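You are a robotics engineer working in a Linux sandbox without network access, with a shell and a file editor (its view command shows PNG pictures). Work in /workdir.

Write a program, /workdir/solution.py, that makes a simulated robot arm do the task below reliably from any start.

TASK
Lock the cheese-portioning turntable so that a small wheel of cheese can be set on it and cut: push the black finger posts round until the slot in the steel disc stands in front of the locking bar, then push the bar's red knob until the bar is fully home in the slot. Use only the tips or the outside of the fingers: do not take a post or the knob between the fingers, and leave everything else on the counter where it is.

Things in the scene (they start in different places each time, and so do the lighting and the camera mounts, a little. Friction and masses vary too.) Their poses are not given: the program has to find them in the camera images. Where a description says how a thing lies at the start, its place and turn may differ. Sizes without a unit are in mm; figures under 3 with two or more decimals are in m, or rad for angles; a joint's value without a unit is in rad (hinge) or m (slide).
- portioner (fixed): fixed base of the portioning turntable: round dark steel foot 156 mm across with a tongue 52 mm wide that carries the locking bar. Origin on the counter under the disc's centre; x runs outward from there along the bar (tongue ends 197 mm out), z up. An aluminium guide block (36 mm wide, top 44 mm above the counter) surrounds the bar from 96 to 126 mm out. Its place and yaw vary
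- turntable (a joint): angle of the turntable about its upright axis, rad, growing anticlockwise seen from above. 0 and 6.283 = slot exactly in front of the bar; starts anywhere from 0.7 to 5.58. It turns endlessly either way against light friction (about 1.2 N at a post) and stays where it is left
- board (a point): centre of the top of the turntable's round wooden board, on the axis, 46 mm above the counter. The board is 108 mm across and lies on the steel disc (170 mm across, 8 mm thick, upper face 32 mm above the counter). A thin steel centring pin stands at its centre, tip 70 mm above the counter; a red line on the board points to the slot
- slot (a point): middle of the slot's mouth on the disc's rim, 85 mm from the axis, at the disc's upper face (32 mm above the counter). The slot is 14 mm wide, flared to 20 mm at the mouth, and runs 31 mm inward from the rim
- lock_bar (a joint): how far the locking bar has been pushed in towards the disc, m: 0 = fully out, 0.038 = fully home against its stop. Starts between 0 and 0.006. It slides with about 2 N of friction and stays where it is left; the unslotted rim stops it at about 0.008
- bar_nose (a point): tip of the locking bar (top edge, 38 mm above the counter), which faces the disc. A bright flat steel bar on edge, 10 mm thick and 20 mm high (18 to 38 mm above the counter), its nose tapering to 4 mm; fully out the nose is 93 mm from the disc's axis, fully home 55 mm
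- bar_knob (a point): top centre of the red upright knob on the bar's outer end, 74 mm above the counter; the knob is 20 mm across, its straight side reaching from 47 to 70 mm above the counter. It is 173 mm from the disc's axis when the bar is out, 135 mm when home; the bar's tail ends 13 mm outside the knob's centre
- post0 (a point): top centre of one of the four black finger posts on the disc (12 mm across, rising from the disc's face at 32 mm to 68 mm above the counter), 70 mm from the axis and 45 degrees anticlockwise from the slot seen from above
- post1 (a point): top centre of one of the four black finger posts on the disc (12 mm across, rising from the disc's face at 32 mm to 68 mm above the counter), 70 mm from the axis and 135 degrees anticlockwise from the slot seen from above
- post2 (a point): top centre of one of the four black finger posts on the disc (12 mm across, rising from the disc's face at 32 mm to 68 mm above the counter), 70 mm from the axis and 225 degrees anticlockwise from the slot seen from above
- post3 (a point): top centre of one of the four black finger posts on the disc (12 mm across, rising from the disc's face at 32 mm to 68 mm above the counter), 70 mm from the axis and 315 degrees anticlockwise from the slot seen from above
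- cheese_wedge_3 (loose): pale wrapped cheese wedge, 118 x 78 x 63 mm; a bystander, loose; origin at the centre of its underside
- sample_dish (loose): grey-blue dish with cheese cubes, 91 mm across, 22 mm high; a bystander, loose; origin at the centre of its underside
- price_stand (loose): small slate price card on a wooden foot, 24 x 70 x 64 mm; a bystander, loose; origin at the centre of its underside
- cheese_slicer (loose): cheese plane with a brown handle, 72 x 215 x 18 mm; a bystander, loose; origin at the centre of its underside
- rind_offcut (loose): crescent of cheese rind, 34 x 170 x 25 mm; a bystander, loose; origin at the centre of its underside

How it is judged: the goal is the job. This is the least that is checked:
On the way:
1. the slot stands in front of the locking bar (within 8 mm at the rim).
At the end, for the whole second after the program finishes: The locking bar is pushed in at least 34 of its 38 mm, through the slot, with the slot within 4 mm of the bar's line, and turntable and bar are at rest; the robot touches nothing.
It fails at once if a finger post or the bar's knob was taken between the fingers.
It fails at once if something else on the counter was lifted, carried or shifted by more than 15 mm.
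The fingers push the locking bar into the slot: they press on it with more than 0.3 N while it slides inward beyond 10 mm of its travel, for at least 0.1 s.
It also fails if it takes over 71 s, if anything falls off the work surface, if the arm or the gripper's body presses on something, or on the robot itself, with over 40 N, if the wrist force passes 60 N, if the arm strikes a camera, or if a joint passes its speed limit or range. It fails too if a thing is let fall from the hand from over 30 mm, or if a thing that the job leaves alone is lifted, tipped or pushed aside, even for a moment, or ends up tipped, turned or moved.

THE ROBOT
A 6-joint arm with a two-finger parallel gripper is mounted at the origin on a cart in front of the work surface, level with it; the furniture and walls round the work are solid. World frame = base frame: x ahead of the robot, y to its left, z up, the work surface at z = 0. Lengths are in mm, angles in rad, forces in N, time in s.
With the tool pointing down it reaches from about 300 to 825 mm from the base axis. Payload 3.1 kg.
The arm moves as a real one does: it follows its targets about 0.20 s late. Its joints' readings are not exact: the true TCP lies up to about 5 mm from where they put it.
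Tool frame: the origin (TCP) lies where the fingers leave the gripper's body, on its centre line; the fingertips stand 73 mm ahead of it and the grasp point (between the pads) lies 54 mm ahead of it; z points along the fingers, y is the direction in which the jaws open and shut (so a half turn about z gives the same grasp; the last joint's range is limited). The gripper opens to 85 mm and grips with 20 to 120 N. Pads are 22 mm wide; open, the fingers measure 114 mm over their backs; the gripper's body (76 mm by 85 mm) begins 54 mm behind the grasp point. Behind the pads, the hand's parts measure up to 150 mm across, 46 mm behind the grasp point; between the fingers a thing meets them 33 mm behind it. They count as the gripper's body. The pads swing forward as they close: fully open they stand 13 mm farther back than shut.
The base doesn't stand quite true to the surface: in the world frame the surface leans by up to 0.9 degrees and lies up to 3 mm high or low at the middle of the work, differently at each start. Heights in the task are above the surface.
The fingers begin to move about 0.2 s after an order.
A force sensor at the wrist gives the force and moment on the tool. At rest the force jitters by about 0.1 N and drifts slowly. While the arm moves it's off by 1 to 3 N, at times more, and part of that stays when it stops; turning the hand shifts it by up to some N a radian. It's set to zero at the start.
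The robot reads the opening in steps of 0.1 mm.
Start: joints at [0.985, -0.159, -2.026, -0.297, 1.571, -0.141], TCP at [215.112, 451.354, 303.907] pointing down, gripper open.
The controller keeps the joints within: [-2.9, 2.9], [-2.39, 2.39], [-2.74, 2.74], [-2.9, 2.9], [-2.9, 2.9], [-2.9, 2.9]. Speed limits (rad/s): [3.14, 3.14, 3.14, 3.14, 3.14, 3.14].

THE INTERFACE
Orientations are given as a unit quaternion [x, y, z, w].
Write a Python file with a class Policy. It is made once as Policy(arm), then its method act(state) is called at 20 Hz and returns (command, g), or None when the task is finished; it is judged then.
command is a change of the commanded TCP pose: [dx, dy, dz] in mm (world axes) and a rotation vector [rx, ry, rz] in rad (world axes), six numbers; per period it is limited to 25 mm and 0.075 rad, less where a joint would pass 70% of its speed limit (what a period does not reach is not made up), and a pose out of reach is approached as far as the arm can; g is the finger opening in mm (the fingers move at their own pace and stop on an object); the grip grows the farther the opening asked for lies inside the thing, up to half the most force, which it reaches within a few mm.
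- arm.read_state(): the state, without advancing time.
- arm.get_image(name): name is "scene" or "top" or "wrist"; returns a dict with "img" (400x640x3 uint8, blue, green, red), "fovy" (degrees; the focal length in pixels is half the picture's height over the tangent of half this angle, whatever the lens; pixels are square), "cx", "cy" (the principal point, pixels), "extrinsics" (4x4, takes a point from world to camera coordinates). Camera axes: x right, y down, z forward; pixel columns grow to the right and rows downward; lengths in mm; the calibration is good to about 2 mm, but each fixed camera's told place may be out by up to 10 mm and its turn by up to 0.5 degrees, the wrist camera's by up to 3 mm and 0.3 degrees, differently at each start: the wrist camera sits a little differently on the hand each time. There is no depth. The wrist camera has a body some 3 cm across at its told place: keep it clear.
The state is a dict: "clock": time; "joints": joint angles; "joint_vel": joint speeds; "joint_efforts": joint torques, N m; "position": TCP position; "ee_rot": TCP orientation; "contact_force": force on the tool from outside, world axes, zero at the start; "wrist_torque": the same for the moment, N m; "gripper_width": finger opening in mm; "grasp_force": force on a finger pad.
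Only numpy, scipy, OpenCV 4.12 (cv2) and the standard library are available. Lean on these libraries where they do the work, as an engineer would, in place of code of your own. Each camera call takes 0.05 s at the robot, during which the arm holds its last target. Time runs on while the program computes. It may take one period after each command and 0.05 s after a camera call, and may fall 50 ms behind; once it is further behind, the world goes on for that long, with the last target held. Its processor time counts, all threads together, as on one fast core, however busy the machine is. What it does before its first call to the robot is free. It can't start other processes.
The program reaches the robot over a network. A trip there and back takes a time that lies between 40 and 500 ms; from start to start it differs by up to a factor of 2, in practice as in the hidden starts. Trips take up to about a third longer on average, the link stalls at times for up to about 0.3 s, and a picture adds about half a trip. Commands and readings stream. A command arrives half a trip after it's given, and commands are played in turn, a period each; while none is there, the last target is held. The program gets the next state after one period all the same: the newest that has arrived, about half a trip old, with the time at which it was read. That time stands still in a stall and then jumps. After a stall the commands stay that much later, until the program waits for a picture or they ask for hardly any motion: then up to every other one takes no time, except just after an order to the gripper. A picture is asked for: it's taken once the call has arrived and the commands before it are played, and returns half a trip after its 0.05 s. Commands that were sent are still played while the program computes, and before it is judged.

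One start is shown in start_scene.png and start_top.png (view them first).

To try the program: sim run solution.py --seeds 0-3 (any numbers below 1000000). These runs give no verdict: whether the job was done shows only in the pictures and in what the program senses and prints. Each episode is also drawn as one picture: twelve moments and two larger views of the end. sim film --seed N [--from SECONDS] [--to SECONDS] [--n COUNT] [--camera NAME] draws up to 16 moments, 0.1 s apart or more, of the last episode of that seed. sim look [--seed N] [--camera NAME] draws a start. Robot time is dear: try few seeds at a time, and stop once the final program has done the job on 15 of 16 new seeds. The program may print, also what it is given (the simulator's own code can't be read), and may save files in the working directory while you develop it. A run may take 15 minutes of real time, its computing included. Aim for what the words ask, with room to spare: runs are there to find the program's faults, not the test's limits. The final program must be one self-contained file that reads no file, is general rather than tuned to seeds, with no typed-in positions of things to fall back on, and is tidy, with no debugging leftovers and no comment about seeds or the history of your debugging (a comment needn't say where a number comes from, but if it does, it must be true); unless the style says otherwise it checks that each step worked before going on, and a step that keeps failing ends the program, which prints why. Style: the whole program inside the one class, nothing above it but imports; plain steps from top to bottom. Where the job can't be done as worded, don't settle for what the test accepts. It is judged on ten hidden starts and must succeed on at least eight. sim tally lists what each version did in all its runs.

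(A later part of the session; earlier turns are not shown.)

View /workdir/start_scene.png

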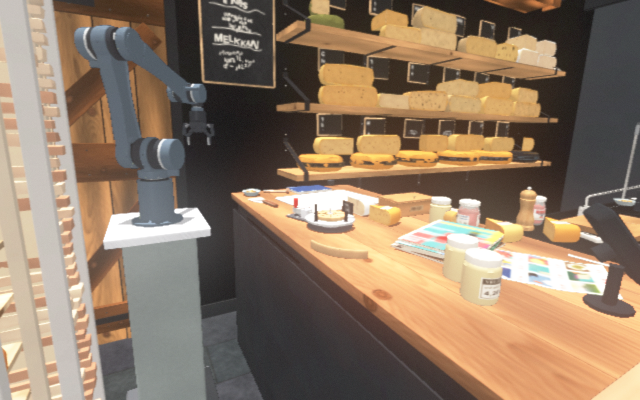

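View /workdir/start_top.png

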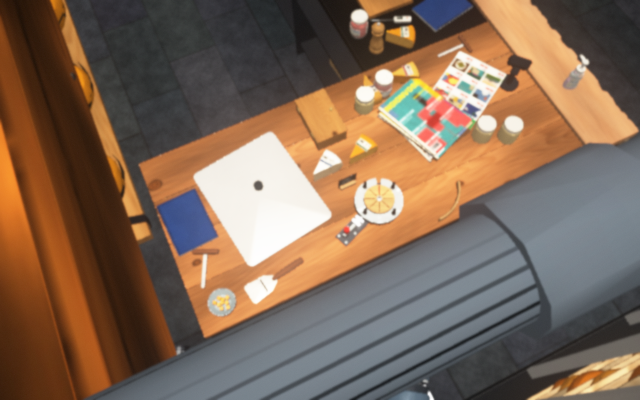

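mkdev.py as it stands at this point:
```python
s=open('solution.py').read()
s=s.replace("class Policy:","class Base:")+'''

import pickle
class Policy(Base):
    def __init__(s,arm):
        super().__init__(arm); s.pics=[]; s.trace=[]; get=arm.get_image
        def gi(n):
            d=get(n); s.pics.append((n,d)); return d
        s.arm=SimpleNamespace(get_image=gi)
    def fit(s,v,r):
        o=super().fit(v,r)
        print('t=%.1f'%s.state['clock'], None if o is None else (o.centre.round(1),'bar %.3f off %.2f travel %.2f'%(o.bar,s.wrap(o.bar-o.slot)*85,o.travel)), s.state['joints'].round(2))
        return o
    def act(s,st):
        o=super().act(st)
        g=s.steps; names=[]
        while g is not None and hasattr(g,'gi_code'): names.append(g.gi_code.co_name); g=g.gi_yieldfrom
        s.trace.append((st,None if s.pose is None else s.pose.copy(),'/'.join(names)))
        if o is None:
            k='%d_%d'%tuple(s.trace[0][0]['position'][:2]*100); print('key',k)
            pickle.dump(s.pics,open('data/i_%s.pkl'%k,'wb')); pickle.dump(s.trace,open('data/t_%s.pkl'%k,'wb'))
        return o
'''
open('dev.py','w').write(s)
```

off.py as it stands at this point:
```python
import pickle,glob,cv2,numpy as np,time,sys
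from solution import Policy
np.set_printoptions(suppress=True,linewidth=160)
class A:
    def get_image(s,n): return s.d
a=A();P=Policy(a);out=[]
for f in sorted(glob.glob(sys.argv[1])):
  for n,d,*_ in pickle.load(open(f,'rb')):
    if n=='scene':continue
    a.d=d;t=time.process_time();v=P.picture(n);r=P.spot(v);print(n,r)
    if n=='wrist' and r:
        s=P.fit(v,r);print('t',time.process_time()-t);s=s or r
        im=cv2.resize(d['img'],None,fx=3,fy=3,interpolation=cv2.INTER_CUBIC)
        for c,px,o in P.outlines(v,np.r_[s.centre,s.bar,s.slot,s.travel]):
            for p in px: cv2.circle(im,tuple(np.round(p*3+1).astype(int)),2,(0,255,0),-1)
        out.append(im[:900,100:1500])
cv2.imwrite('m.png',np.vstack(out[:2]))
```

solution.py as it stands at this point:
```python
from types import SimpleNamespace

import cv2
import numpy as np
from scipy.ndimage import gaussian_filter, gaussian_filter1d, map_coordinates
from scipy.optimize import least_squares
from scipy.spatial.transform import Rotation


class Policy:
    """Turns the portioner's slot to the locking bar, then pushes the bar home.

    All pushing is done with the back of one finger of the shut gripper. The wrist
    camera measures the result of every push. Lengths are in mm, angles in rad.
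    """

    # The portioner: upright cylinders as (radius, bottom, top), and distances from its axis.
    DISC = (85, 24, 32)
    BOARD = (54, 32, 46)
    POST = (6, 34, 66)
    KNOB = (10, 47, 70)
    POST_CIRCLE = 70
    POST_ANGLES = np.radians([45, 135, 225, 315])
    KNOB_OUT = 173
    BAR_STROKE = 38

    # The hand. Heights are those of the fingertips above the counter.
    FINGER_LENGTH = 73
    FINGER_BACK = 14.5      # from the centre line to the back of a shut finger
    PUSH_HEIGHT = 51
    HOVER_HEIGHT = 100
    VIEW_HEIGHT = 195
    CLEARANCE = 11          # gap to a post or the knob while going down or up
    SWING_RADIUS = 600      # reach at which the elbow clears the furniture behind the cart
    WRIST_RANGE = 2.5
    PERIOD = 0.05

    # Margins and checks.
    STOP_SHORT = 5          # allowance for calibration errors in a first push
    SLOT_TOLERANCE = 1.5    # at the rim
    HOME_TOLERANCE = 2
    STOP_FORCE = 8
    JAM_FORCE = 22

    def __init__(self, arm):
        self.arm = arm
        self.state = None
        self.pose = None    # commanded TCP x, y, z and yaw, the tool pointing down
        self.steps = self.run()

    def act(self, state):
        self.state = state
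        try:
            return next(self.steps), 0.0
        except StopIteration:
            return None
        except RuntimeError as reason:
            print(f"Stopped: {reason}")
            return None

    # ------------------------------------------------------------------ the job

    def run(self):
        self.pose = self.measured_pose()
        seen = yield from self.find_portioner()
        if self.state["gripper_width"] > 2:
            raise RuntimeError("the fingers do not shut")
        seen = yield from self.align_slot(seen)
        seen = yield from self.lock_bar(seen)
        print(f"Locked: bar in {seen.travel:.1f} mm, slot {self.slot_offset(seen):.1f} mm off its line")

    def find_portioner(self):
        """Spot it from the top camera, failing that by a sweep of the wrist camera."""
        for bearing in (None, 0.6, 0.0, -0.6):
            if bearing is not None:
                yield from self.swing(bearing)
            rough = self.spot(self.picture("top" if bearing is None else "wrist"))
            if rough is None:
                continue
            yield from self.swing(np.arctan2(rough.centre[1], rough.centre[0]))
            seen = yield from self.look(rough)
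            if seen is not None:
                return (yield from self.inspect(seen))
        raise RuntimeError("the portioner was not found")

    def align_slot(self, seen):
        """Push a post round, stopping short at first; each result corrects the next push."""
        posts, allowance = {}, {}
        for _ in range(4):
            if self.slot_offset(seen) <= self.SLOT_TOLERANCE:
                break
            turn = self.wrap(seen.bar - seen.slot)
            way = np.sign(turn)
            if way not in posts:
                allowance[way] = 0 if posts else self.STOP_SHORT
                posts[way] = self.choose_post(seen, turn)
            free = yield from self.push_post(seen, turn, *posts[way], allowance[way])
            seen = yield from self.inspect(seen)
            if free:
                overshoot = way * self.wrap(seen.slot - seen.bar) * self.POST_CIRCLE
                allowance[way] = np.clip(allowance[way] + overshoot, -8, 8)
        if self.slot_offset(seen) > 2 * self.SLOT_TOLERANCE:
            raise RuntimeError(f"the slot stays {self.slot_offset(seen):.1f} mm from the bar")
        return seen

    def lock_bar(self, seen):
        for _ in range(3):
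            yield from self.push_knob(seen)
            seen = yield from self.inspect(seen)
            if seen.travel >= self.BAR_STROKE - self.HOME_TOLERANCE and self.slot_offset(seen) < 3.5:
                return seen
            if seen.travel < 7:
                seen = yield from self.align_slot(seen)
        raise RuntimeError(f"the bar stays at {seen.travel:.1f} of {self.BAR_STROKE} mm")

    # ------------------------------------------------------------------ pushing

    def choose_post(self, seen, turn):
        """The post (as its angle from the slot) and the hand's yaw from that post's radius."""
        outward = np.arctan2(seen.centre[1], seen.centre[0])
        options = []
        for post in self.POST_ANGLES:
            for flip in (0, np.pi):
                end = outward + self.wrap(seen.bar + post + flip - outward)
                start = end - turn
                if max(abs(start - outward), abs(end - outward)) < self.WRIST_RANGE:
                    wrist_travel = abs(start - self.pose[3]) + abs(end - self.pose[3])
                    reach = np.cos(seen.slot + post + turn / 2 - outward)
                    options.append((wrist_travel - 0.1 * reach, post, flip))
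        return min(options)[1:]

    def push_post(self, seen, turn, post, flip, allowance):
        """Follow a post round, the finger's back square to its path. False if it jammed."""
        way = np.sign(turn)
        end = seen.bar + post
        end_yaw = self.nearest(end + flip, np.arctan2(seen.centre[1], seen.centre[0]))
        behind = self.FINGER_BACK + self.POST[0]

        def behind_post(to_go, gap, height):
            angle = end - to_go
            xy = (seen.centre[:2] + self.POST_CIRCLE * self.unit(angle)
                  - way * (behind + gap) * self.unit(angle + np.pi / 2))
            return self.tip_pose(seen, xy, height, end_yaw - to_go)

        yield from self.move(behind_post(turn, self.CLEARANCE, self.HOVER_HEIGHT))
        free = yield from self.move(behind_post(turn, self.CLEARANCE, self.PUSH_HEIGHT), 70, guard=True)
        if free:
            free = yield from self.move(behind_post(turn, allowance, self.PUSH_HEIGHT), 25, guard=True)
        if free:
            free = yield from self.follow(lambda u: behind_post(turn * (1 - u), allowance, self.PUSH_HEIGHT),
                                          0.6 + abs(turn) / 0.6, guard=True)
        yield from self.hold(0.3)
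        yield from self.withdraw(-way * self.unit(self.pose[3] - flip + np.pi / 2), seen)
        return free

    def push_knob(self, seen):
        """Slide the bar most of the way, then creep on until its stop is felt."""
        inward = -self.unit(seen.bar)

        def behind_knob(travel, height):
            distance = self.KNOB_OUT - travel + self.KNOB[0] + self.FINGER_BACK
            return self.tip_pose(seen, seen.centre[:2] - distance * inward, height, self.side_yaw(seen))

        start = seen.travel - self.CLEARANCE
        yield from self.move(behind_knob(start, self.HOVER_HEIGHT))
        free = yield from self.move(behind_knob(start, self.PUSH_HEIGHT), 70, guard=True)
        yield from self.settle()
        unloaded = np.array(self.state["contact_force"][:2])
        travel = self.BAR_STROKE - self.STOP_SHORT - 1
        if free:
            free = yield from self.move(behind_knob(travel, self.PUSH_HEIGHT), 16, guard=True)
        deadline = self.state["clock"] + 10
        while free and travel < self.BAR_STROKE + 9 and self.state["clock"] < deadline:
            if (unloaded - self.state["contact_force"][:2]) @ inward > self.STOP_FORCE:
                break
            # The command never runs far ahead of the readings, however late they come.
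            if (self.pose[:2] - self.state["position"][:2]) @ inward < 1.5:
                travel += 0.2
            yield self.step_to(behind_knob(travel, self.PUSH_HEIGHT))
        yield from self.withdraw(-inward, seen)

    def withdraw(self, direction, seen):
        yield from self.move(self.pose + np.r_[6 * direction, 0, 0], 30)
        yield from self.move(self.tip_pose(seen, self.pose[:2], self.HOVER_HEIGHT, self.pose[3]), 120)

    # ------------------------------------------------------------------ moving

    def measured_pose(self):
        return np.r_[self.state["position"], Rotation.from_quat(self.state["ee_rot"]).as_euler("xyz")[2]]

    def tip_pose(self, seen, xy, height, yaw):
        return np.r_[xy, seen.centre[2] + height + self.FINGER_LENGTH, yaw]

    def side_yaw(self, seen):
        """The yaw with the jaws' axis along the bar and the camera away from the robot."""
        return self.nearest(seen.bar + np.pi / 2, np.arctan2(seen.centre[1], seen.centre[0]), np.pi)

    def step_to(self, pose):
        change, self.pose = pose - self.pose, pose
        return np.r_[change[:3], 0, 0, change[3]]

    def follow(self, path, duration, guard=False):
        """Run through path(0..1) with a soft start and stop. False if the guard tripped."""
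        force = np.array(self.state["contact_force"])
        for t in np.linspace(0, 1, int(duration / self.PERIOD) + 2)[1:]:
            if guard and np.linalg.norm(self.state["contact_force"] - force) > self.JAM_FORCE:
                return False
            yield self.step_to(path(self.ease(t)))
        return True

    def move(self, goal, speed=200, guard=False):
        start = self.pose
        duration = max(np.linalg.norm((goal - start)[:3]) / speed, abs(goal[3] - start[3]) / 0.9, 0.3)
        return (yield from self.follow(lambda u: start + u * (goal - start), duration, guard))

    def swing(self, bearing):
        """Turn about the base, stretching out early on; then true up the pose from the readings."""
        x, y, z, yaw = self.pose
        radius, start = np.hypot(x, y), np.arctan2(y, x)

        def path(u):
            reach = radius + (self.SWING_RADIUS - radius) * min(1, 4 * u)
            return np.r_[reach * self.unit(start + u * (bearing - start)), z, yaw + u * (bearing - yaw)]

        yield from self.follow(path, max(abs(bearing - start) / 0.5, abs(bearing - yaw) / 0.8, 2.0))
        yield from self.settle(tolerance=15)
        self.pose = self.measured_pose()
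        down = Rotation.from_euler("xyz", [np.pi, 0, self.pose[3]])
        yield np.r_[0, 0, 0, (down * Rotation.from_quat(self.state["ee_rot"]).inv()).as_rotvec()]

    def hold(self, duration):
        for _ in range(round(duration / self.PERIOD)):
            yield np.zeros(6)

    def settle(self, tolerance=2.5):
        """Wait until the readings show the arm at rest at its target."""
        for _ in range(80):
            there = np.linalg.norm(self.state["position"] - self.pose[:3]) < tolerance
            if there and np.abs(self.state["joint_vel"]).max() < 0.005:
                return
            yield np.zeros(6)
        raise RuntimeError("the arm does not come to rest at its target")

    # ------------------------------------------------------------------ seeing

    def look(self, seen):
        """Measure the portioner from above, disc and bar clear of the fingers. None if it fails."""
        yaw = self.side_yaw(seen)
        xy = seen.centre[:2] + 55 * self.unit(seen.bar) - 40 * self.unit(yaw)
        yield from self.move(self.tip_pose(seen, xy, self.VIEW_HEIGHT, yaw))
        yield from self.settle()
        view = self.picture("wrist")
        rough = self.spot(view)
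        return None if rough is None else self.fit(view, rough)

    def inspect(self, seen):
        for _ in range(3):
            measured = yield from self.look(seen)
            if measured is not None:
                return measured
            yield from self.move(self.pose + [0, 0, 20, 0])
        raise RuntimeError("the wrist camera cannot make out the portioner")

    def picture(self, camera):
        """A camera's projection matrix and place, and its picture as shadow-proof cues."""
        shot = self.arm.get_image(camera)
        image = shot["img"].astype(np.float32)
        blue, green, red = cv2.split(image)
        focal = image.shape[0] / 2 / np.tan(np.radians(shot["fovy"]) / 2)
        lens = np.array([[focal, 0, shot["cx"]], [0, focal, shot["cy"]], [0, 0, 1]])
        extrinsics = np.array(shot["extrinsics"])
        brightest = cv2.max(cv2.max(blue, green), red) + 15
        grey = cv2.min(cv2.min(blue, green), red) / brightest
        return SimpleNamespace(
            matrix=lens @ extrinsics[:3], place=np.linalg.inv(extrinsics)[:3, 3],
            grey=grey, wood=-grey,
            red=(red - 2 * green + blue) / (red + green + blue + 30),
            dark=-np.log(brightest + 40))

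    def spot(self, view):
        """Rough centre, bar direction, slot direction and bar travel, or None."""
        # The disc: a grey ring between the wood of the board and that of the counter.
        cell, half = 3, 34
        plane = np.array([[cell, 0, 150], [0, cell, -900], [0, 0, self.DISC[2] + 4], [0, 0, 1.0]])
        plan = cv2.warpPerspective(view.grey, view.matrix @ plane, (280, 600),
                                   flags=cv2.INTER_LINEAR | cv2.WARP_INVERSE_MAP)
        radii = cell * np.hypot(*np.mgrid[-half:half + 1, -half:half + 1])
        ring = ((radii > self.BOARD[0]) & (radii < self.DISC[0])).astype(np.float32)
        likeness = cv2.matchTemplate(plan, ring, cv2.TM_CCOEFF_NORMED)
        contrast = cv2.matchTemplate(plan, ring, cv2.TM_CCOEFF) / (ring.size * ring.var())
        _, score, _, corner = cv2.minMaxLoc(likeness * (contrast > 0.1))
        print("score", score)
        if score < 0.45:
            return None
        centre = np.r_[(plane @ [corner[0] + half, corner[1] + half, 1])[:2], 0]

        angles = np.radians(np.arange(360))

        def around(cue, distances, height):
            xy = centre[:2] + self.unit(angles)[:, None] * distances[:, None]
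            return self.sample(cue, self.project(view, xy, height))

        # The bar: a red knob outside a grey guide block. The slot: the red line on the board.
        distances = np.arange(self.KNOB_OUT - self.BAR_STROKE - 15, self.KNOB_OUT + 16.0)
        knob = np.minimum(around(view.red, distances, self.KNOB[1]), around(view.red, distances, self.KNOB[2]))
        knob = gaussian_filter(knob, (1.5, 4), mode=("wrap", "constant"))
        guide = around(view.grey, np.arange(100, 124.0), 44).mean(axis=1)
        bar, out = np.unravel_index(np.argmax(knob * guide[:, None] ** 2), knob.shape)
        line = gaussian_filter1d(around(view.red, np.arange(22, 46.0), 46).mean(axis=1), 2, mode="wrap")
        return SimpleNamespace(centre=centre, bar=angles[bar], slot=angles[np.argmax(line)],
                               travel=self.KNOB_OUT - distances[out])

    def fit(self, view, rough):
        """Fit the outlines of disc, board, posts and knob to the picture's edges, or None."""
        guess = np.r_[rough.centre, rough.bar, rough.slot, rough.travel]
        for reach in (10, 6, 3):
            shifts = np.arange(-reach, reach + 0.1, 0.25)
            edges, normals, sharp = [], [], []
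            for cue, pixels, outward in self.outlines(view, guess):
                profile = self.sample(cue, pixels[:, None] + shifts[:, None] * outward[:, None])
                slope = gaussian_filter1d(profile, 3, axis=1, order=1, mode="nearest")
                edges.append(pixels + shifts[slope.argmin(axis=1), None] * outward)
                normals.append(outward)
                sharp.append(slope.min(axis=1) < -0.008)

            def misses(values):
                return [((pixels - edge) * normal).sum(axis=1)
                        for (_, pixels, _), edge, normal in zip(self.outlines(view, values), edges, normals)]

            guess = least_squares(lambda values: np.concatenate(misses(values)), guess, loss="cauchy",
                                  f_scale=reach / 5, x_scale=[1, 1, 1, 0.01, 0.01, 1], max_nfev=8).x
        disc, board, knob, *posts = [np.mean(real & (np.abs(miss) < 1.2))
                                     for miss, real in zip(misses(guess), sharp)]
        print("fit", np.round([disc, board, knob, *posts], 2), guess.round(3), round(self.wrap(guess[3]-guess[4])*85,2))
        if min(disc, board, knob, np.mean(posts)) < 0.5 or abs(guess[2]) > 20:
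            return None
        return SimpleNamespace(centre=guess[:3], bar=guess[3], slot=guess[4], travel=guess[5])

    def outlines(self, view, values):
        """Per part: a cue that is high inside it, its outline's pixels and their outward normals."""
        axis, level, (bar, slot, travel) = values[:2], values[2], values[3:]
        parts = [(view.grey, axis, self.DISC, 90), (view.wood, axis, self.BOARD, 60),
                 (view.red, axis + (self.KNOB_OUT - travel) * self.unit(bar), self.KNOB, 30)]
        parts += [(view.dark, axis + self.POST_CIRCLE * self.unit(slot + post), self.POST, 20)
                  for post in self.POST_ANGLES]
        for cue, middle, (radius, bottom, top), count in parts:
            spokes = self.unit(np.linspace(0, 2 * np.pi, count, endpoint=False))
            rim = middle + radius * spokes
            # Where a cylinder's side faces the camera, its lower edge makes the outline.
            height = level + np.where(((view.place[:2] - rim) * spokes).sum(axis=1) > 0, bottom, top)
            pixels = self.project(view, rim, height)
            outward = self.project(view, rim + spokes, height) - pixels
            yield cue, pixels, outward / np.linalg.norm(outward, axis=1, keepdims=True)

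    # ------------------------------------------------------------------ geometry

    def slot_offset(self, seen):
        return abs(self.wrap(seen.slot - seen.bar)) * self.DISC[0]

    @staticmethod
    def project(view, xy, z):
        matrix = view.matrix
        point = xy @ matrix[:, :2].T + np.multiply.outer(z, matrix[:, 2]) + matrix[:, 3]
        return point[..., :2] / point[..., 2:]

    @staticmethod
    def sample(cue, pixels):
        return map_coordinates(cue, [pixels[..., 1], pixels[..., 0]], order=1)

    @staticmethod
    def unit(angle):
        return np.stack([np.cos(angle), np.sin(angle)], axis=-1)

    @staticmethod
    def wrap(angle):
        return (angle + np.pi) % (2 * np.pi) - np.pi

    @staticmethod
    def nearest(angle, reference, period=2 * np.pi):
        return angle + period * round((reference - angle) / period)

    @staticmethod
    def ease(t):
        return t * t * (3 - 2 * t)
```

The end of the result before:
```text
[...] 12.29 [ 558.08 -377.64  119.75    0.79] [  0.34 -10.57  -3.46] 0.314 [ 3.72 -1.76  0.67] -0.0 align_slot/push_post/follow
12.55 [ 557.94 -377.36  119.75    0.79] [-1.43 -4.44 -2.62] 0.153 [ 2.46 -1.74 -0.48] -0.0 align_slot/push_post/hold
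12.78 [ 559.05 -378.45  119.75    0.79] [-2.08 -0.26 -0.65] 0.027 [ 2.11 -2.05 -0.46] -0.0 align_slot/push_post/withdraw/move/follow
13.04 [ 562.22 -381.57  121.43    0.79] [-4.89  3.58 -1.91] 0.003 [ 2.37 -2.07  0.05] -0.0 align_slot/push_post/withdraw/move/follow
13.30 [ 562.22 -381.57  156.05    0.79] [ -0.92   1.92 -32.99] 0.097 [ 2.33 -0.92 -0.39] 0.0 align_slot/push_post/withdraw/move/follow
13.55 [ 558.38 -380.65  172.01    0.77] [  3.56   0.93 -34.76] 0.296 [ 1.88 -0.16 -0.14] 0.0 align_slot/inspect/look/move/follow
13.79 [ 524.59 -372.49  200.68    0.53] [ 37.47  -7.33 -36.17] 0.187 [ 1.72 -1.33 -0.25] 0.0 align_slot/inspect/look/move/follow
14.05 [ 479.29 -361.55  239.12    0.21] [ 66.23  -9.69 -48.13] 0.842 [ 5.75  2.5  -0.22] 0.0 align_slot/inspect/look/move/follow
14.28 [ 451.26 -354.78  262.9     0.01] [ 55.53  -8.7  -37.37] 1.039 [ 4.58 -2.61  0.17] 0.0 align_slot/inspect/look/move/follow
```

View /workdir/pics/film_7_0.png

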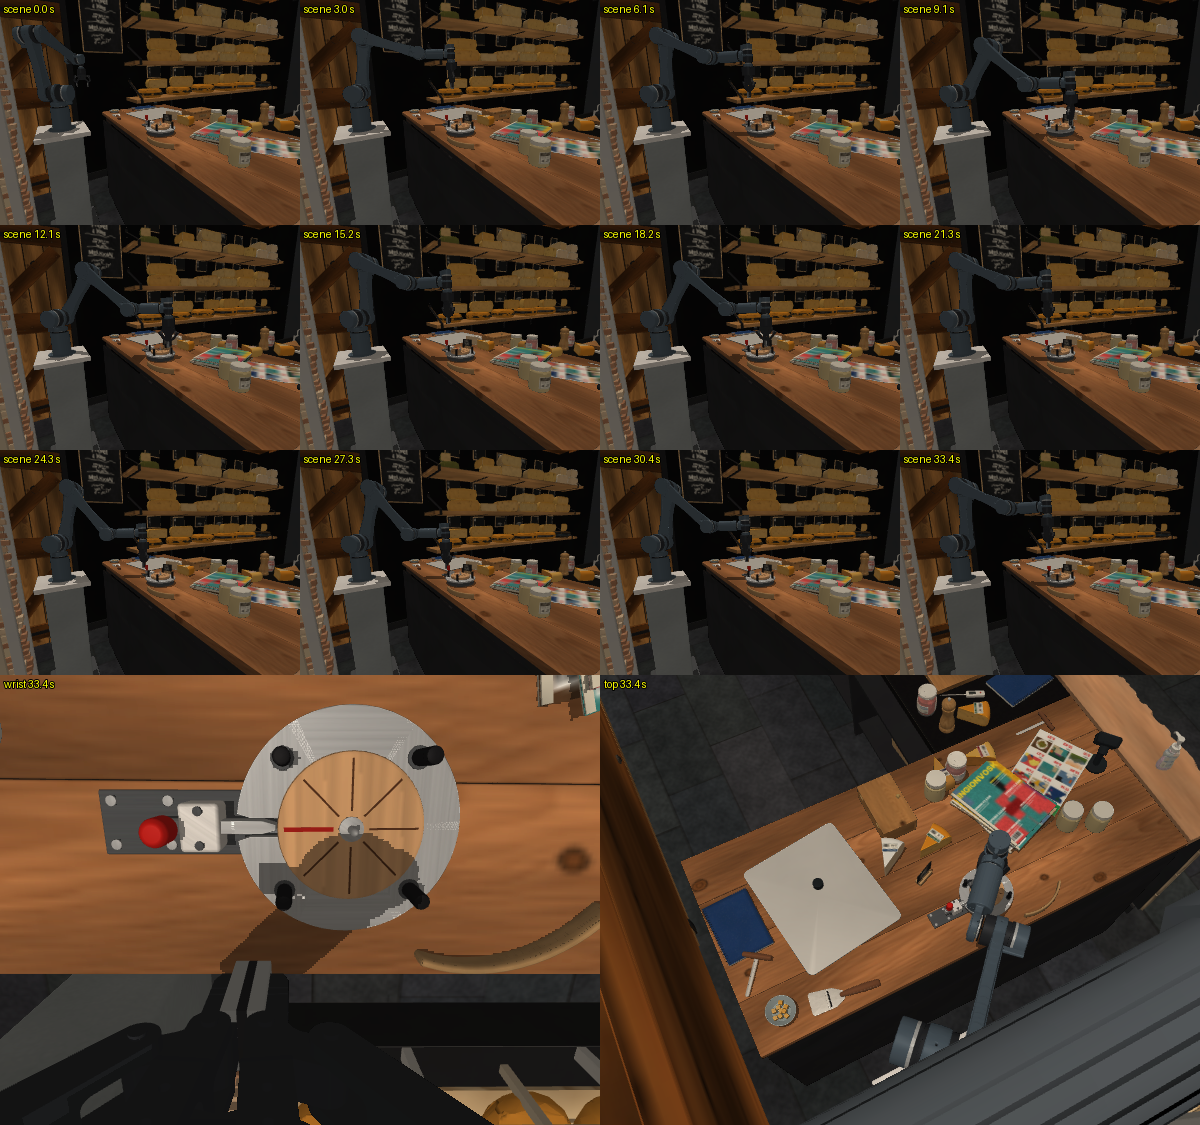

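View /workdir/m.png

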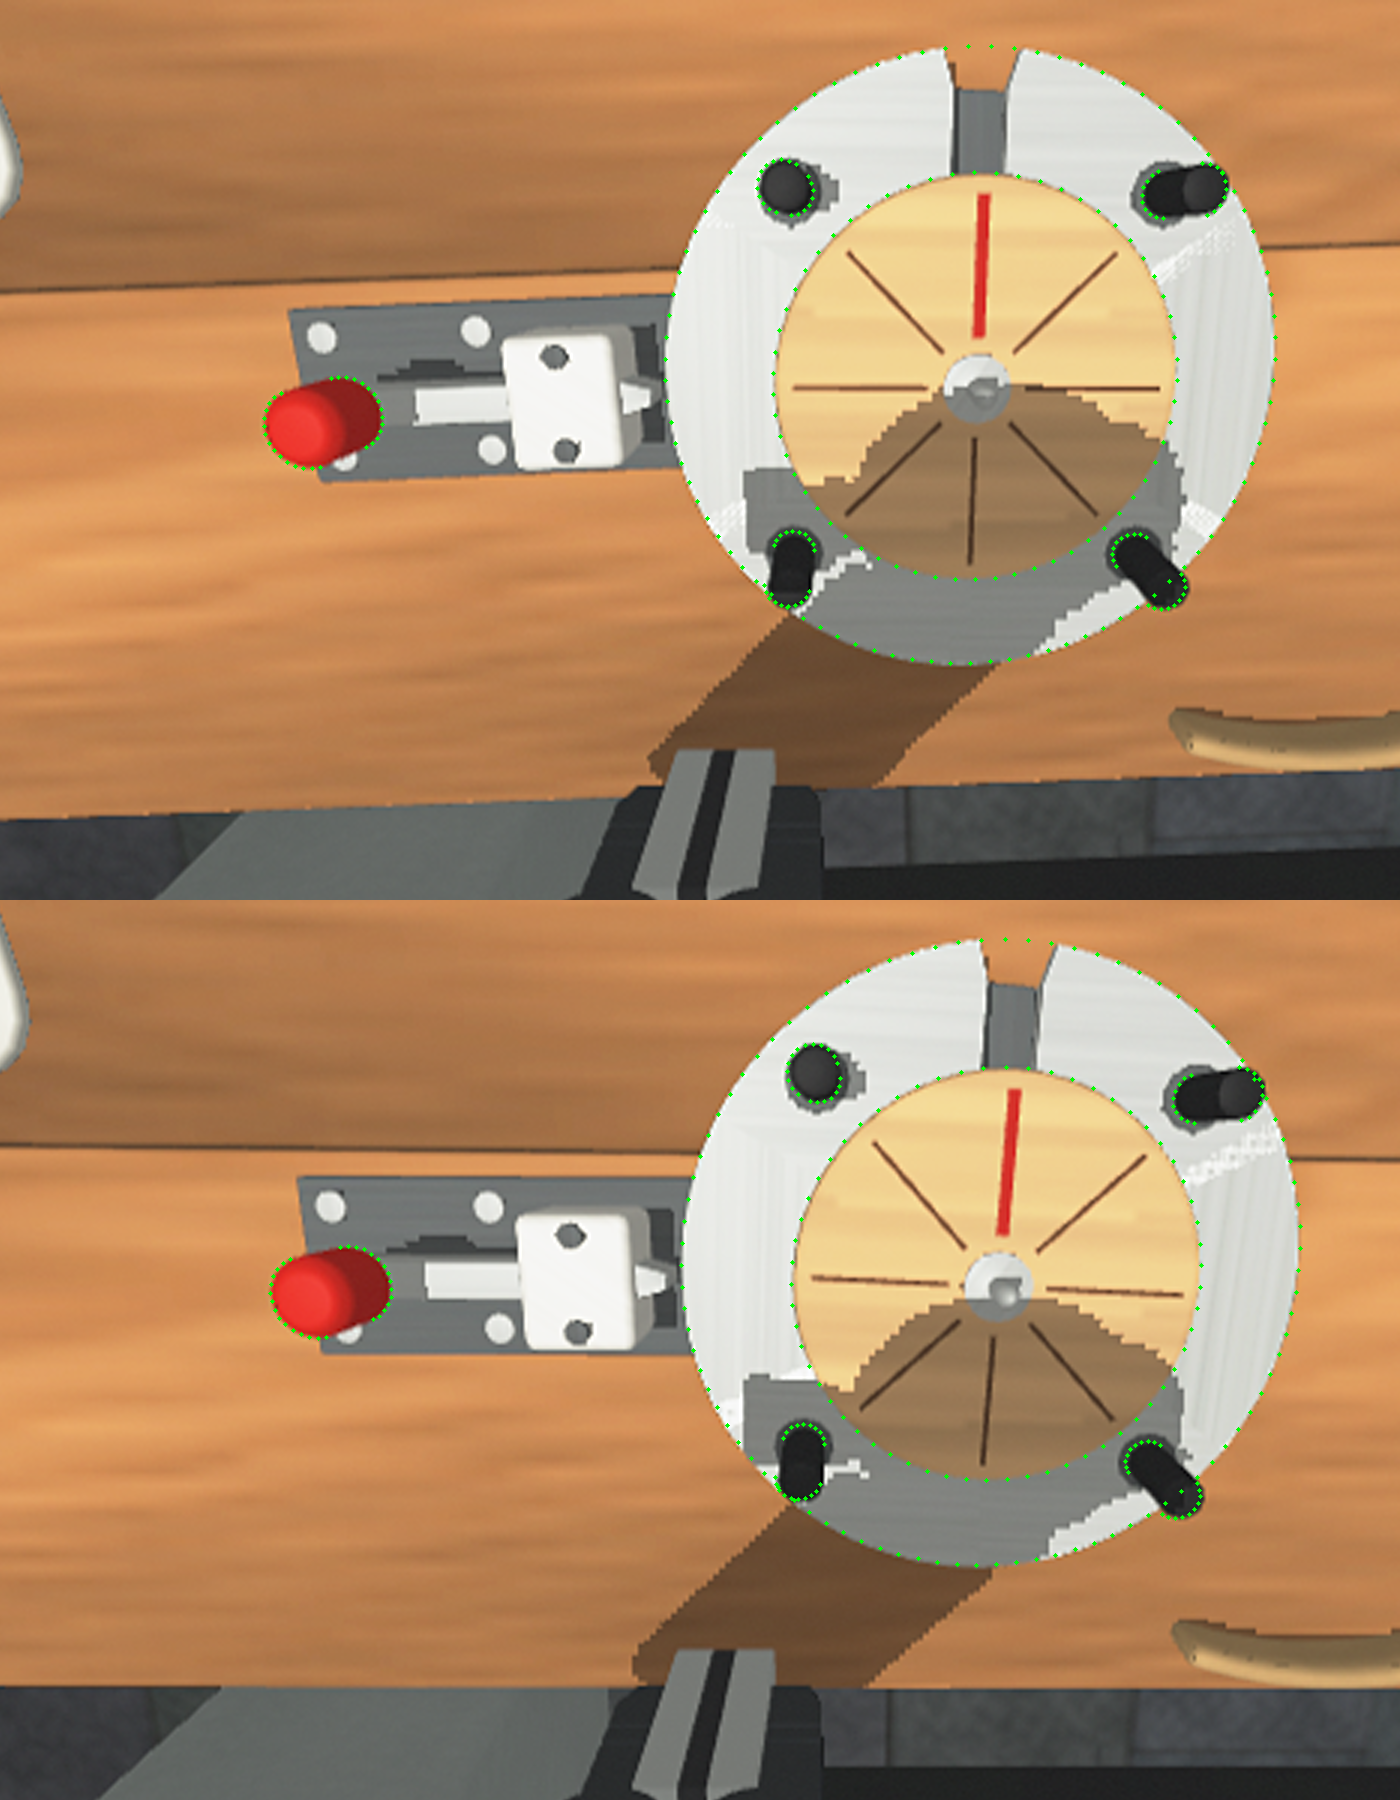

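```bash
cd /workdir; python3 - <<'E'
s=open('solution.py').read()
def rep(a,b):
    global s
    assert a in s,a
    s=s.replace(a,b)
rep("PUSH_HEIGHT = 51","PUSH_HEIGHT = 52");rep("STOP_FORCE = 8","STOP_FORCE = 9")
rep("""        yield from self.move(behind_post(turn, self.CLEARANCE, self.HOVER_HEIGHT))
        free = yield from self.move(behind_post(turn, self.CLEARANCE, self.PUSH_HEIGHT), 70, guard=True)
""","""        free = yield from self.lower(behind_post(turn, self.CLEARANCE, self.PUSH_HEIGHT))
""")
a=s.index("    def push_knob");b=s.index("    # ------------------------------------------------------------------ moving")
s=s[:a]+'''    def push_knob(self, seen):
        """Slide the bar most of the way, then creep on. True if a stop was felt."""
        inward = -self.unit(seen.bar)

        def behind_knob(travel):
            distance = self.KNOB_OUT - travel + self.KNOB[0] + self.FINGER_BACK
            return self.tip_pose(seen, seen.centre[:2] - distance * inward, self.PUSH_HEIGHT, self.side_yaw(seen))

        def lead():
            return (self.pose[:2] - self.state["position"][:2]) @ inward

        def resistance():
            return -np.dot(self.state["contact_force"][:2], inward)

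        free = yield from self.lower(behind_knob(seen.travel - self.CLEARANCE))
        travel, felt = self.BAR_STROKE - self.STOP_SHORT, False
        if free:
            yield from self.settle()
            idle_lead, idle_resistance = lead(), resistance()
            free = yield from self.move(behind_knob(travel), 14, guard=True)
        deadline = self.state["clock"] + 10
        while free and not felt and travel < self.BAR_STROKE + 10 and self.state["clock"] < deadline:
            # The command never runs far ahead of the readings, however late they come.
            if lead() - idle_lead < 1.5:
                travel += 0.2
            yield self.step_to(behind_knob(travel))
            felt = resistance() - idle_resistance > self.STOP_FORCE
        yield from self.withdraw(-inward)
        return felt

    def lower(self, pose):
        """Go over a pushing pose and straight down to it. False if something is in the way."""
        yield from self.move(pose + [0, 0, self.LIFT, 0])
        yield from self.hold(0.3)
        return (yield from self.move(pose, 60, guard=True))

    def withdraw(self, direction):
        """Back off sideways, then rise clear of the posts and the knob."""
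        yield from self.move(self.pose + np.r_[7 * direction, 0, 0], 20)
        yield from self.move(self.pose + [0, 0, self.LIFT, 0], 100)

'''+s[b:]
rep("np.pi / 2), seen)","np.pi / 2))")
rep("    HOVER_HEIGHT = 100\n    VIEW_HEIGHT = 195\n","    VIEW_HEIGHT = 195\n    LIFT = 48               # from pushing height to clear of the posts and the knob\n")
rep("""            yield from self.push_knob(seen)
            seen = yield from self.inspect(seen)
            if seen.travel >= self.BAR_STROKE - self.HOME_TOLERANCE and self.slot_offset(seen) < 3.5:
""","""            felt_stop = yield from self.push_knob(seen)
            seen = yield from self.inspect(seen)
            home = seen.travel >= self.BAR_STROKE - self.HOME_TOLERANCE
            if felt_stop and home and self.slot_offset(seen) < 3.5:
""")
rep('f"the bar stays at {seen.travel:.1f} of {self.BAR_STROKE} mm"','f"the bar does not seat: it is in {seen.travel:.1f} of {self.BAR_STROKE} mm"')
open('solution.py','w').write(s)
E
python3 mkdev.py; sim run dev.py --seeds 1-6 | grep -v drawn
```

```text
seed 1: ran (37.13 s)
  peaks (forces smoothed over 0.04 s; joint_speed as a share of its limit): {'wrist_N': 15.61, 'joint_speed': 0.42}
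  printed:
    score 0.8118172883987427
    score 0.706942081451416
    fit [0.92 1.   1.   0.75 0.85 0.85 0.6 ] [ 529.568 -353.338   -4.642    1.946    4.173    1.391] -189.23
    t=6.2 (array([ 529.6, -353.3,   -4.6]), 'bar 1.946 off -189.23 travel 1.39') [-0.7   0.05 -1.94 -0.41  1.57 -1.07]
    score 0.7154734134674072
    fit [0.92 1.   1.   0.7  0.65 0.75 0.6 ] [ 529.578 -353.255   -4.64     1.947    4.176    1.15 ] -189.4
    t=7.3 (array([ 529.6, -353.3,   -4.6]), 'bar 1.947 off -189.40 travel 1.15') [-0.72  0.09 -1.9  -0.43  1.57 -1.09]
    score 0.7266911864280701
    fit [0.92 1.   1.   0.75 0.7  0.65 0.85] [ 529.563 -353.187   -4.58     1.947    2.065    1.245] -10.05
    t=17.9 (array([ 529.6, -353.2,   -4.6]), 'bar 1.947 off -10.05 travel 1.24') [-0.72  0.1  -1.9  -0.43  1.57 -1.09]
    score 0.7259910702705383
    fit [0.92 1.   1.   0.65 0.55 0.7  0.75] [ 529.567 -353.168   -4.657    1.948    1.951    1.193] -0.29
    t=24.4 (array([ 529.6, -353.2,   -4.7]), 'bar 1.948 off -0.29 travel 1.19') [-0.71  0.1  -1.9  -0.43  1.57 -1.09]
    score 0.7255738377571106
    fit [0.93 1.   1.   0.7  0.5  0.55 0.7 ] [ 529.538 -353.126   -4.555    1.947    1.951   37.376] -0.34
    t=35.6 (array([ 529.5, -353.1,   -4.6]), 'bar 1.947 off -0.34 travel 37.38') [-0.71  0.09 -1.9  -0.43  1.57 -1.09]
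    Locked: bar in 37.4 mm, slot 0.3 mm off its line
    key 21107_45052
seed 2: ran (37.73 s, 0.11 s of it while the program computed)
  peaks (forces smoothed over 0.04 s; joint_speed as a share of its limit): {'wrist_N': 12.58, 'joint_speed': 0.38}
  printed:
    score 0.7993314862251282
    score 0.753878116607666
    fit [0.91 0.98 1.   1.   0.85 0.85 1.  ] [ 487.516 -378.624   -8.308    1.605    5.229    2.956] 225.98
    t=6.4 (array([ 487.5, -378.6,   -8.3]), 'bar 1.605 off 225.98 travel 2.96') [-0.74  0.06 -1.92 -0.41  1.57 -0.76]
    score 0.7112775444984436
    fit [0.91 1.   1.   1.   0.95 1.   1.  ] [ 487.555 -378.611   -8.345    1.604    5.23     2.959] 225.87
    t=7.5 (array([ 487.6, -378.6,   -8.3]), 'bar 1.604 off 225.87 travel 2.96') [-0.76  0.05 -1.96 -0.44  1.57 -0.79]
    score 0.722967267036438
    fit [0.91 1.   1.   0.95 0.95 1.   0.75] [ 487.507 -378.484   -8.324    1.604    1.533    3.069] 5.98
    t=19.2 (array([ 487.5, -378.5,   -8.3]), 'bar 1.604 off 5.98 travel 3.07') [-0.76  0.05 -1.96 -0.44  1.57 -0.79]
    score 0.7227899432182312
    fit [0.91 1.   1.   0.95 0.95 0.95 0.8 ] [ 487.516 -378.502   -8.471    1.604    1.604    2.963] -0.03
    t=25.4 (array([ 487.5, -378.5,   -8.5]), 'bar 1.604 off -0.03 travel 2.96') [-0.76  0.05 -1.96 -0.44  1.57 -0.79]
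    score 0.7189980149269104
    fit [0.92 1.   1.   1.   0.95 0.95 0.95] [ 487.512 -378.491   -8.379    1.603    1.604   37.393] -0.04
    t=36.2 (array([ 487.5, -378.5,   -8.4]), 'bar 1.603 off -0.04 travel 37.39') [-0.76  0.05 -1.96 -0.44  1.57 -0.79]
    Locked: bar in 37.4 mm, slot 0.0 mm off its line
    key 21295_44920
seed 3: ran (34.04 s)
  peaks (forces smoothed over 0.04 s; joint_speed as a share of its limit): {'wrist_N': 14.29, 'joint_speed': 0.41}
  printed:
    score 0.8085811734199524
    score 0.7200289964675903
    fit [0.86 1.   1.   0.75 0.95 0.95 0.55] [ 482.476 -333.108   -8.507    1.804    2.959    1.194] -98.21
    t=5.9 (array([ 482.5, -333.1,   -8.5]), 'bar 1.804 off -98.21 travel 1.19') [-0.74 -0.04 -2.02 -0.41  1.57 -0.97]
    score 0.7098619341850281
    fit [0.83 0.98 1.   0.8  0.95 0.9  0.5 ] [ 482.398 -333.201   -8.633    1.804    2.958    1.201] -98.13
    t=7.5 (array([ 482.4, -333.2,   -8.6]), 'bar 1.804 off -98.13 travel 1.20') [-0.73 -0.05 -2.06 -0.44  1.57 -0.96]
    score 0.7207569479942322
    fit [0.88 1.   1.   0.5  0.95 0.95 0.75] [ 482.456 -333.156   -8.654    1.804    1.911    1.207] -9.1
    t=15.3 (array([ 482.5, -333.2,   -8.7]), 'bar 1.804 off -9.10 travel 1.21') [-0.73 -0.05 -2.06 -0.44  1.57 -0.96]
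    score 0.7196990251541138
    fit [0.89 1.   1.   0.55 0.85 1.   0.8 ] [ 482.441 -333.102   -8.694    1.804    1.806    1.217] -0.11
    t=21.8 (array([ 482.4, -333.1,   -8.7]), 'bar 1.804 off -0.11 travel 1.22') [-0.73 -0.05 -2.06 -0.44  1.57 -0.96]
    score 0.7195801734924316
    fit [0.89 1.   1.   0.55 0.85 1.   0.85] [ 482.421 -333.089   -8.565    1.805    1.806   37.227] -0.09
    t=32.5 (array([ 482.4, -333.1,   -8.6]), 'bar 1.805 off -0.09 travel 37.23') [-0.73 -0.05 -2.06 -0.44  1.57 -0.96]
    Locked: bar in 37.2 mm, slot 0.1 mm off its line
    key 21571_44815
seed 4: ran (42.0 s, 0.09 s of it while the program computed)
  peaks (forces smoothed over 0.04 s; joint_speed as a share of its limit): {'wrist_N': 17.23, 'joint_speed': 0.39}
  printed:
    score 0.7777143120765686
    score 0.6873677372932434
    fit [0.82 1.   1.   0.9  0.6  0.65 0.65] [ 520.44  -274.95    -4.215    1.94     5.043    2.886] -263.77
    t=5.9 (array([ 520.4, -274.9,   -4.2]), 'bar 1.940 off -263.77 travel 2.89') [-0.62 -0.1  -2.08 -0.41  1.57 -0.97]
    score 0.7368907928466797
    fit [0.92 1.   1.   0.9  0.5  0.6  0.6 ] [ 520.312 -274.907   -3.964    1.941    5.044    2.901] -263.81
    t=7.0 (array([ 520.3, -274.9,   -4. ]), 'bar 1.941 off -263.81 travel 2.90') [-0.61 -0.05 -2.05 -0.43  1.57 -0.98]
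    score 0.7480849623680115
    fit [0.93 1.   1.   0.6  0.65 0.9  0.7 ] [ 520.341 -274.834   -4.092    1.941    2.027    2.824] -7.26
    t=19.8 (array([ 520.3, -274.8,   -4.1]), 'bar 1.941 off -7.26 travel 2.82') [-0.61 -0.05 -2.05 -0.43  1.57 -0.98]
    score 0.7480135560035706
    fit [0.91 1.   0.93 0.55 0.7  0.85 0.5 ] [ 520.296 -274.821   -4.       1.942    1.942    2.892] -0.06
    t=29.5 (array([ 520.3, -274.8,   -4. ]), 'bar 1.942 off -0.06 travel 2.89') [-0.61 -0.05 -2.05 -0.43  1.57 -0.98]
    score 0.7471075057983398
    fit [0.92 1.   1.   0.5  0.7  0.85 0.5 ] [ 520.283 -274.815   -4.07     1.94     1.942   37.292] -0.12
    t=40.5 (array([ 520.3, -274.8,   -4.1]), 'bar 1.940 off -0.12 travel 37.29') [-0.61 -0.05 -2.05 -0.43  1.57 -0.98]
    Locked: bar in 37.3 mm, slot 0.1 mm off its line
    key 21199_44965
seed 5: ran (34.83 s)
  peaks (forces smoothed over 0.04 s; joint_speed as a share of its limit): {'wrist_N': 12.84, 'joint_speed': 0.4}
  printed:
    score 0.8078643679618835
    score 0.7002009153366089
    fit [0.86 1.   1.   0.55 0.95 1.   0.6 ] [ 478.223 -397.34   -10.957    1.682    2.638    0.508] -81.29
    t=6.6 (array([ 478.2, -397.3,  -11. ]), 'bar 1.682 off -81.29 travel 0.51') [-0.81  0.02 -1.96 -0.42  1.57 -0.92]
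    score 0.7103201150894165
    fit [0.84 1.   1.   0.45 0.9  1.   0.7 ] [ 4.78119e+02 -3.97318e+02 -1.08260e+01  1.68200e+00  2.63800e+00
      4.12000e-01] -81.26
    t=7.9 (array([ 478.1, -397.3,  -10.8]), 'bar 1.682 off -81.26 travel 0.41') [-0.8   0.06 -1.96 -0.45  1.57 -0.91]
    score 0.7192569375038147
    fit [0.9  1.   1.   0.8  0.85 0.95 0.9 ] [ 478.052 -397.194  -10.501    1.682    1.802    0.68 ] -10.25
    t=15.6 (array([ 478.1, -397.2,  -10.5]), 'bar 1.682 off -10.25 travel 0.68') [-0.8   0.06 -1.96 -0.45  1.57 -0.91]
    score 0.7208279967308044
    fit [0.89 1.   1.   0.8  0.9  0.85 0.85] [ 478.059 -397.165  -10.479    1.682    1.681    0.734] 0.03
    t=22.1 (array([ 478.1, -397.2,  -10.5]), 'bar 1.682 off 0.03 travel 0.73') [-0.8   0.06 -1.96 -0.45  1.57 -0.91]
    score 0.7191960215568542
    fit [0.88 1.   1.   0.9  0.95 0.65 0.8 ] [ 478.038 -397.155  -10.457    1.682    1.685   37.221] -0.23
    t=33.2 (array([ 478. , -397.2,  -10.5]), 'bar 1.682 off -0.23 travel 37.22') [-0.8   0.06 -1.96 -0.45  1.57 -0.91]
    Locked: bar in 37.2 mm, slot 0.2 mm off its line
    key 21182_45015
seed 6: ran (34.07 s, 0.2 s of it while the program computed)
  peaks (forces smoothed over 0.04 s; joint_speed as a share of its limit): {'wrist_N': 12.21, 'joint_speed': 0.36}
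  printed:
    score 0.8154169917106628
    score 0.786737322807312
    fit [0.92 1.   1.   0.9  0.95 1.   0.95] [ 472.326 -284.739    0.505    1.717    0.957    2.635] 64.66
    t=6.1 (array([ 472.3, -284.7,    0.5]), 'bar 1.717 off 64.66 travel 2.63') [-0.66 -0.14 -2.12 -0.41  1.57 -0.8 ]
    score 0.7732720971107483
    fit [0.91 1.   1.   0.9  0.95 1.   0.9 ] [ 4.72312e+02 -2.84780e+02  3.62000e-01  1.71600e+00  9.57000e-01
      2.85700e+00] 64.45
    t=7.4 (array([ 4.723e+02, -2.848e+02,  4.000e-01]), 'bar 1.716 off 64.45 travel 2.86') [-0.65 -0.16 -2.14 -0.4   1.57 -0.8 ]
    score 0.7833128571510315
    fit [0.89 1.   1.   1.   0.9  0.95 0.8 ] [ 4.72245e+02 -2.84706e+02  3.89000e-01  1.71600e+00  1.63200e+00
      2.78200e+00] 7.15
    t=14.9 (array([ 4.722e+02, -2.847e+02,  4.000e-01]), 'bar 1.716 off 7.15 travel 2.78') [-0.65 -0.16 -2.14 -0.4   1.57 -0.8 ]
    score 0.7831648588180542
    fit [0.93 1.   1.   1.   1.   1.   0.8 ] [ 4.72287e+02 -2.84753e+02  2.23000e-01  1.71600e+00  1.72100e+00
      2.73700e+00] -0.42
    t=21.4 (array([ 4.723e+02, -2.848e+02,  2.000e-01]), 'bar 1.716 off -0.42 travel 2.74') [-0.65 -0.16 -2.14 -0.4   1.57 -0.8 ]
    score 0.7812051177024841
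    fit [0.9  1.   1.   1.   1.   1.   0.75] [ 4.72270e+02 -2.84756e+02  2.21000e-01  1.71600e+00  1.72200e+00
      3.73810e+01] -0.51
    t=32.4 (array([ 4.723e+02, -2.848e+02,  2.000e-01]), 'bar 1.716 off -0.51 travel 37.38') [-0.65 -0.16 -2.14 -0.4   1.57 -0.8 ]
    Locked: bar in 37.4 mm, slot 0.5 mm off its line
    key 21107_45051
6 run
```

```bash
cd /workdir; python3 - <<'E'
s=open('solution.py').read()
def rep(a,b):
    global s
    assert a in s,a
    s=s.replace(a,b)
rep("score < 0.45","score < 0.55")
rep("""        if min(disc, board, knob, np.mean(posts)) < 0.5 or abs(guess[2]) > 20:
""","""        # The posts look alike every quarter turn; only the red line tells the slot's side.
        quarters = guess[4] + np.radians([0, 90, 180, 270])
        lines = self.along_spokes(view, view.red, guess[:3], quarters, *self.RED_LINE).mean(axis=1)
        print("lines", lines.round(2))
        if min(disc, board, knob, np.mean(posts)) < 0.4 or lines[0] - lines[1:].max() < 0.1 or abs(guess[2]) > 25:
""")
a=s.index("        angles = np.radians(np.arange(360))");b=s.index("        return SimpleNamespace(centre=centre")
s=s[:a]+'''        # The bar: a red knob outside a grey guide block. The slot: the red line on the board.
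        angles = np.radians(np.arange(360))
        distances = np.arange(self.KNOB_OUT - self.BAR_STROKE - 15, self.KNOB_OUT + 16.0)
        knob = np.minimum(*[self.along_spokes(view, view.red, centre, angles, distances, height)
                            for height in self.KNOB[1:]])
        knob = gaussian_filter(knob, (1.5, 4), mode=("wrap", "constant"))
        guide = self.along_spokes(view, view.grey, centre, angles, *self.GUIDE).mean(axis=1)
        bar, out = np.unravel_index(np.argmax(knob * guide[:, None] ** 2), knob.shape)
        line = self.along_spokes(view, view.red, centre, angles, *self.RED_LINE).mean(axis=1)
        line = gaussian_filter1d(line, 2, mode="wrap")
'''+s[b:]
rep("""    # ------------------------------------------------------------------ geometry
""",'''    def along_spokes(self, view, cue, centre, angles, distances, height):
        """A cue's values at the given distances (columns) along level spokes (rows)."""
        xy = centre[:2] + self.unit(angles)[:, None] * distances[:, None]
        return self.sample(cue, self.project(view, xy, centre[2] + height))

    # ------------------------------------------------------------------ geometry
''')
rep("    BAR_STROKE = 38\n","    BAR_STROKE = 38\n    GUIDE = (np.arange(100, 124), 44)       # distances from the axis, height\n    RED_LINE = (np.arange(22, 46), 46)\n")
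open('solution.py','w').write(s)
E
python3 off.py 'data/i_*' | grep lines | sort | sed -n '1,4p;$p'; python3 mkdev.py; sed 's/d=get(n); /d=get(n); d["img"]=d["img"]*(n!="top"); /' dev.py > dev_blind.py; sim run dev_blind.py --seeds 7-8 | grep -v '^    fit'
```

```text
lines [ 0.47  0.    0.03 -0.02]
lines [ 0.48  0.01  0.03 -0.01]
lines [ 0.48  0.01  0.04 -0.04]
lines [0.26 0.04 0.01 0.04]
lines [0.51 0.03 0.04 0.02]
seed 7: ran (44.6 s, 0.12 s of it while the program computed)
  peaks (forces smoothed over 0.04 s; joint_speed as a share of its limit): {'wrist_N': 13.24, 'joint_speed': 0.4}
  printed:
    score 0.0
    score 0.35668808221817017
    score 0.36059287190437317
    score 0.6954535841941833
    score 0.6720304489135742
    lines [0.5  0.05 0.06 0.01]
    t=13.5 (array([ 457.8, -379.1,   -6.7]), 'bar 1.664 off -183.71 travel 3.66') [-0.8  -0.02 -2.01 -0.42  1.57 -0.88]
    score 0.6600324511528015
    lines [0.5  0.04 0.06 0.02]
    t=14.7 (array([ 457.9, -379.1,   -6.6]), 'bar 1.663 off -183.72 travel 3.63') [-0.8  -0.02 -2.03 -0.44  1.57 -0.9 ]
    score 0.6722418665885925
    lines [0.49 0.03 0.05 0.02]
    t=25.0 (array([ 457.9, -379. ,   -6.8]), 'bar 1.664 off -9.80 travel 3.72') [-0.8  -0.02 -2.03 -0.44  1.57 -0.9 ]
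    score 0.6712209582328796
    lines [0.48 0.03 0.08 0.03]
    t=31.5 (array([ 457.9, -379. ,   -6.8]), 'bar 1.664 off -0.23 travel 3.69') [-0.8  -0.02 -2.03 -0.44  1.57 -0.9 ]
    score 0.6719362735748291
    lines [0.49 0.04 0.03 0.03]
    t=43.0 (array([ 457.9, -379. ,   -6.7]), 'bar 1.664 off -0.28 travel 37.14') [-0.8  -0.02 -2.03 -0.44  1.57 -0.9 ]
    Locked: bar in 37.1 mm, slot 0.3 mm off its line
    key 21356_44888
seed 8: ran (42.82 s)
  peaks (forces smoothed over 0.04 s; joint_speed as a share of its limit): {'wrist_N': 12.5, 'joint_speed': 0.41}
  printed:
    score 0.0
    score 0.3519464433193207
    score 0.4662570655345917
    score 0.7263827919960022
    score 0.7633692026138306
    lines [0.5  0.06 0.08 0.05]
    t=13.4 (array([ 504.7, -290.6,   -4. ]), 'bar 1.880 off 113.65 travel 1.53') [-0.67 -0.06 -2.05 -0.41  1.57 -1.17]
    score 0.7672736048698425
    lines [0.49 0.06 0.07 0.06]
    t=14.8 (array([ 504.9, -290.6,   -4.1]), 'bar 1.881 off 113.74 travel 1.49') [-0.64 -0.07 -2.06 -0.43  1.57 -0.95]
    score 0.7772360444068909
    lines [0.49 0.06 0.05 0.07]
    t=23.3 (array([ 504.8, -290.5,   -4. ]), 'bar 1.881 off 6.58 travel 1.52') [-0.64 -0.06 -2.06 -0.43  1.57 -0.95]
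    score 0.7767136096954346
    lines [0.49 0.06 0.07 0.07]
    t=29.7 (array([ 504.8, -290.5,   -4. ]), 'bar 1.880 off 0.04 travel 1.54') [-0.64 -0.06 -2.06 -0.43  1.57 -0.95]
    score 0.7741053700447083
    lines [0.48 0.06 0.02 0.07]
    t=41.1 (array([ 504.8, -290.5,   -4. ]), 'bar 1.879 off 0.00 travel 37.49') [-0.64 -0.06 -2.06 -0.43  1.57 -0.95]
    Locked: bar in 37.5 mm, slot 0.0 mm off its line
    key 21149_45029
seed 7 drawn, picture: /workdir/pics/film_15_7.png
seed 8 drawn, picture: /workdir/pics/film_15_8.png
2 run
```

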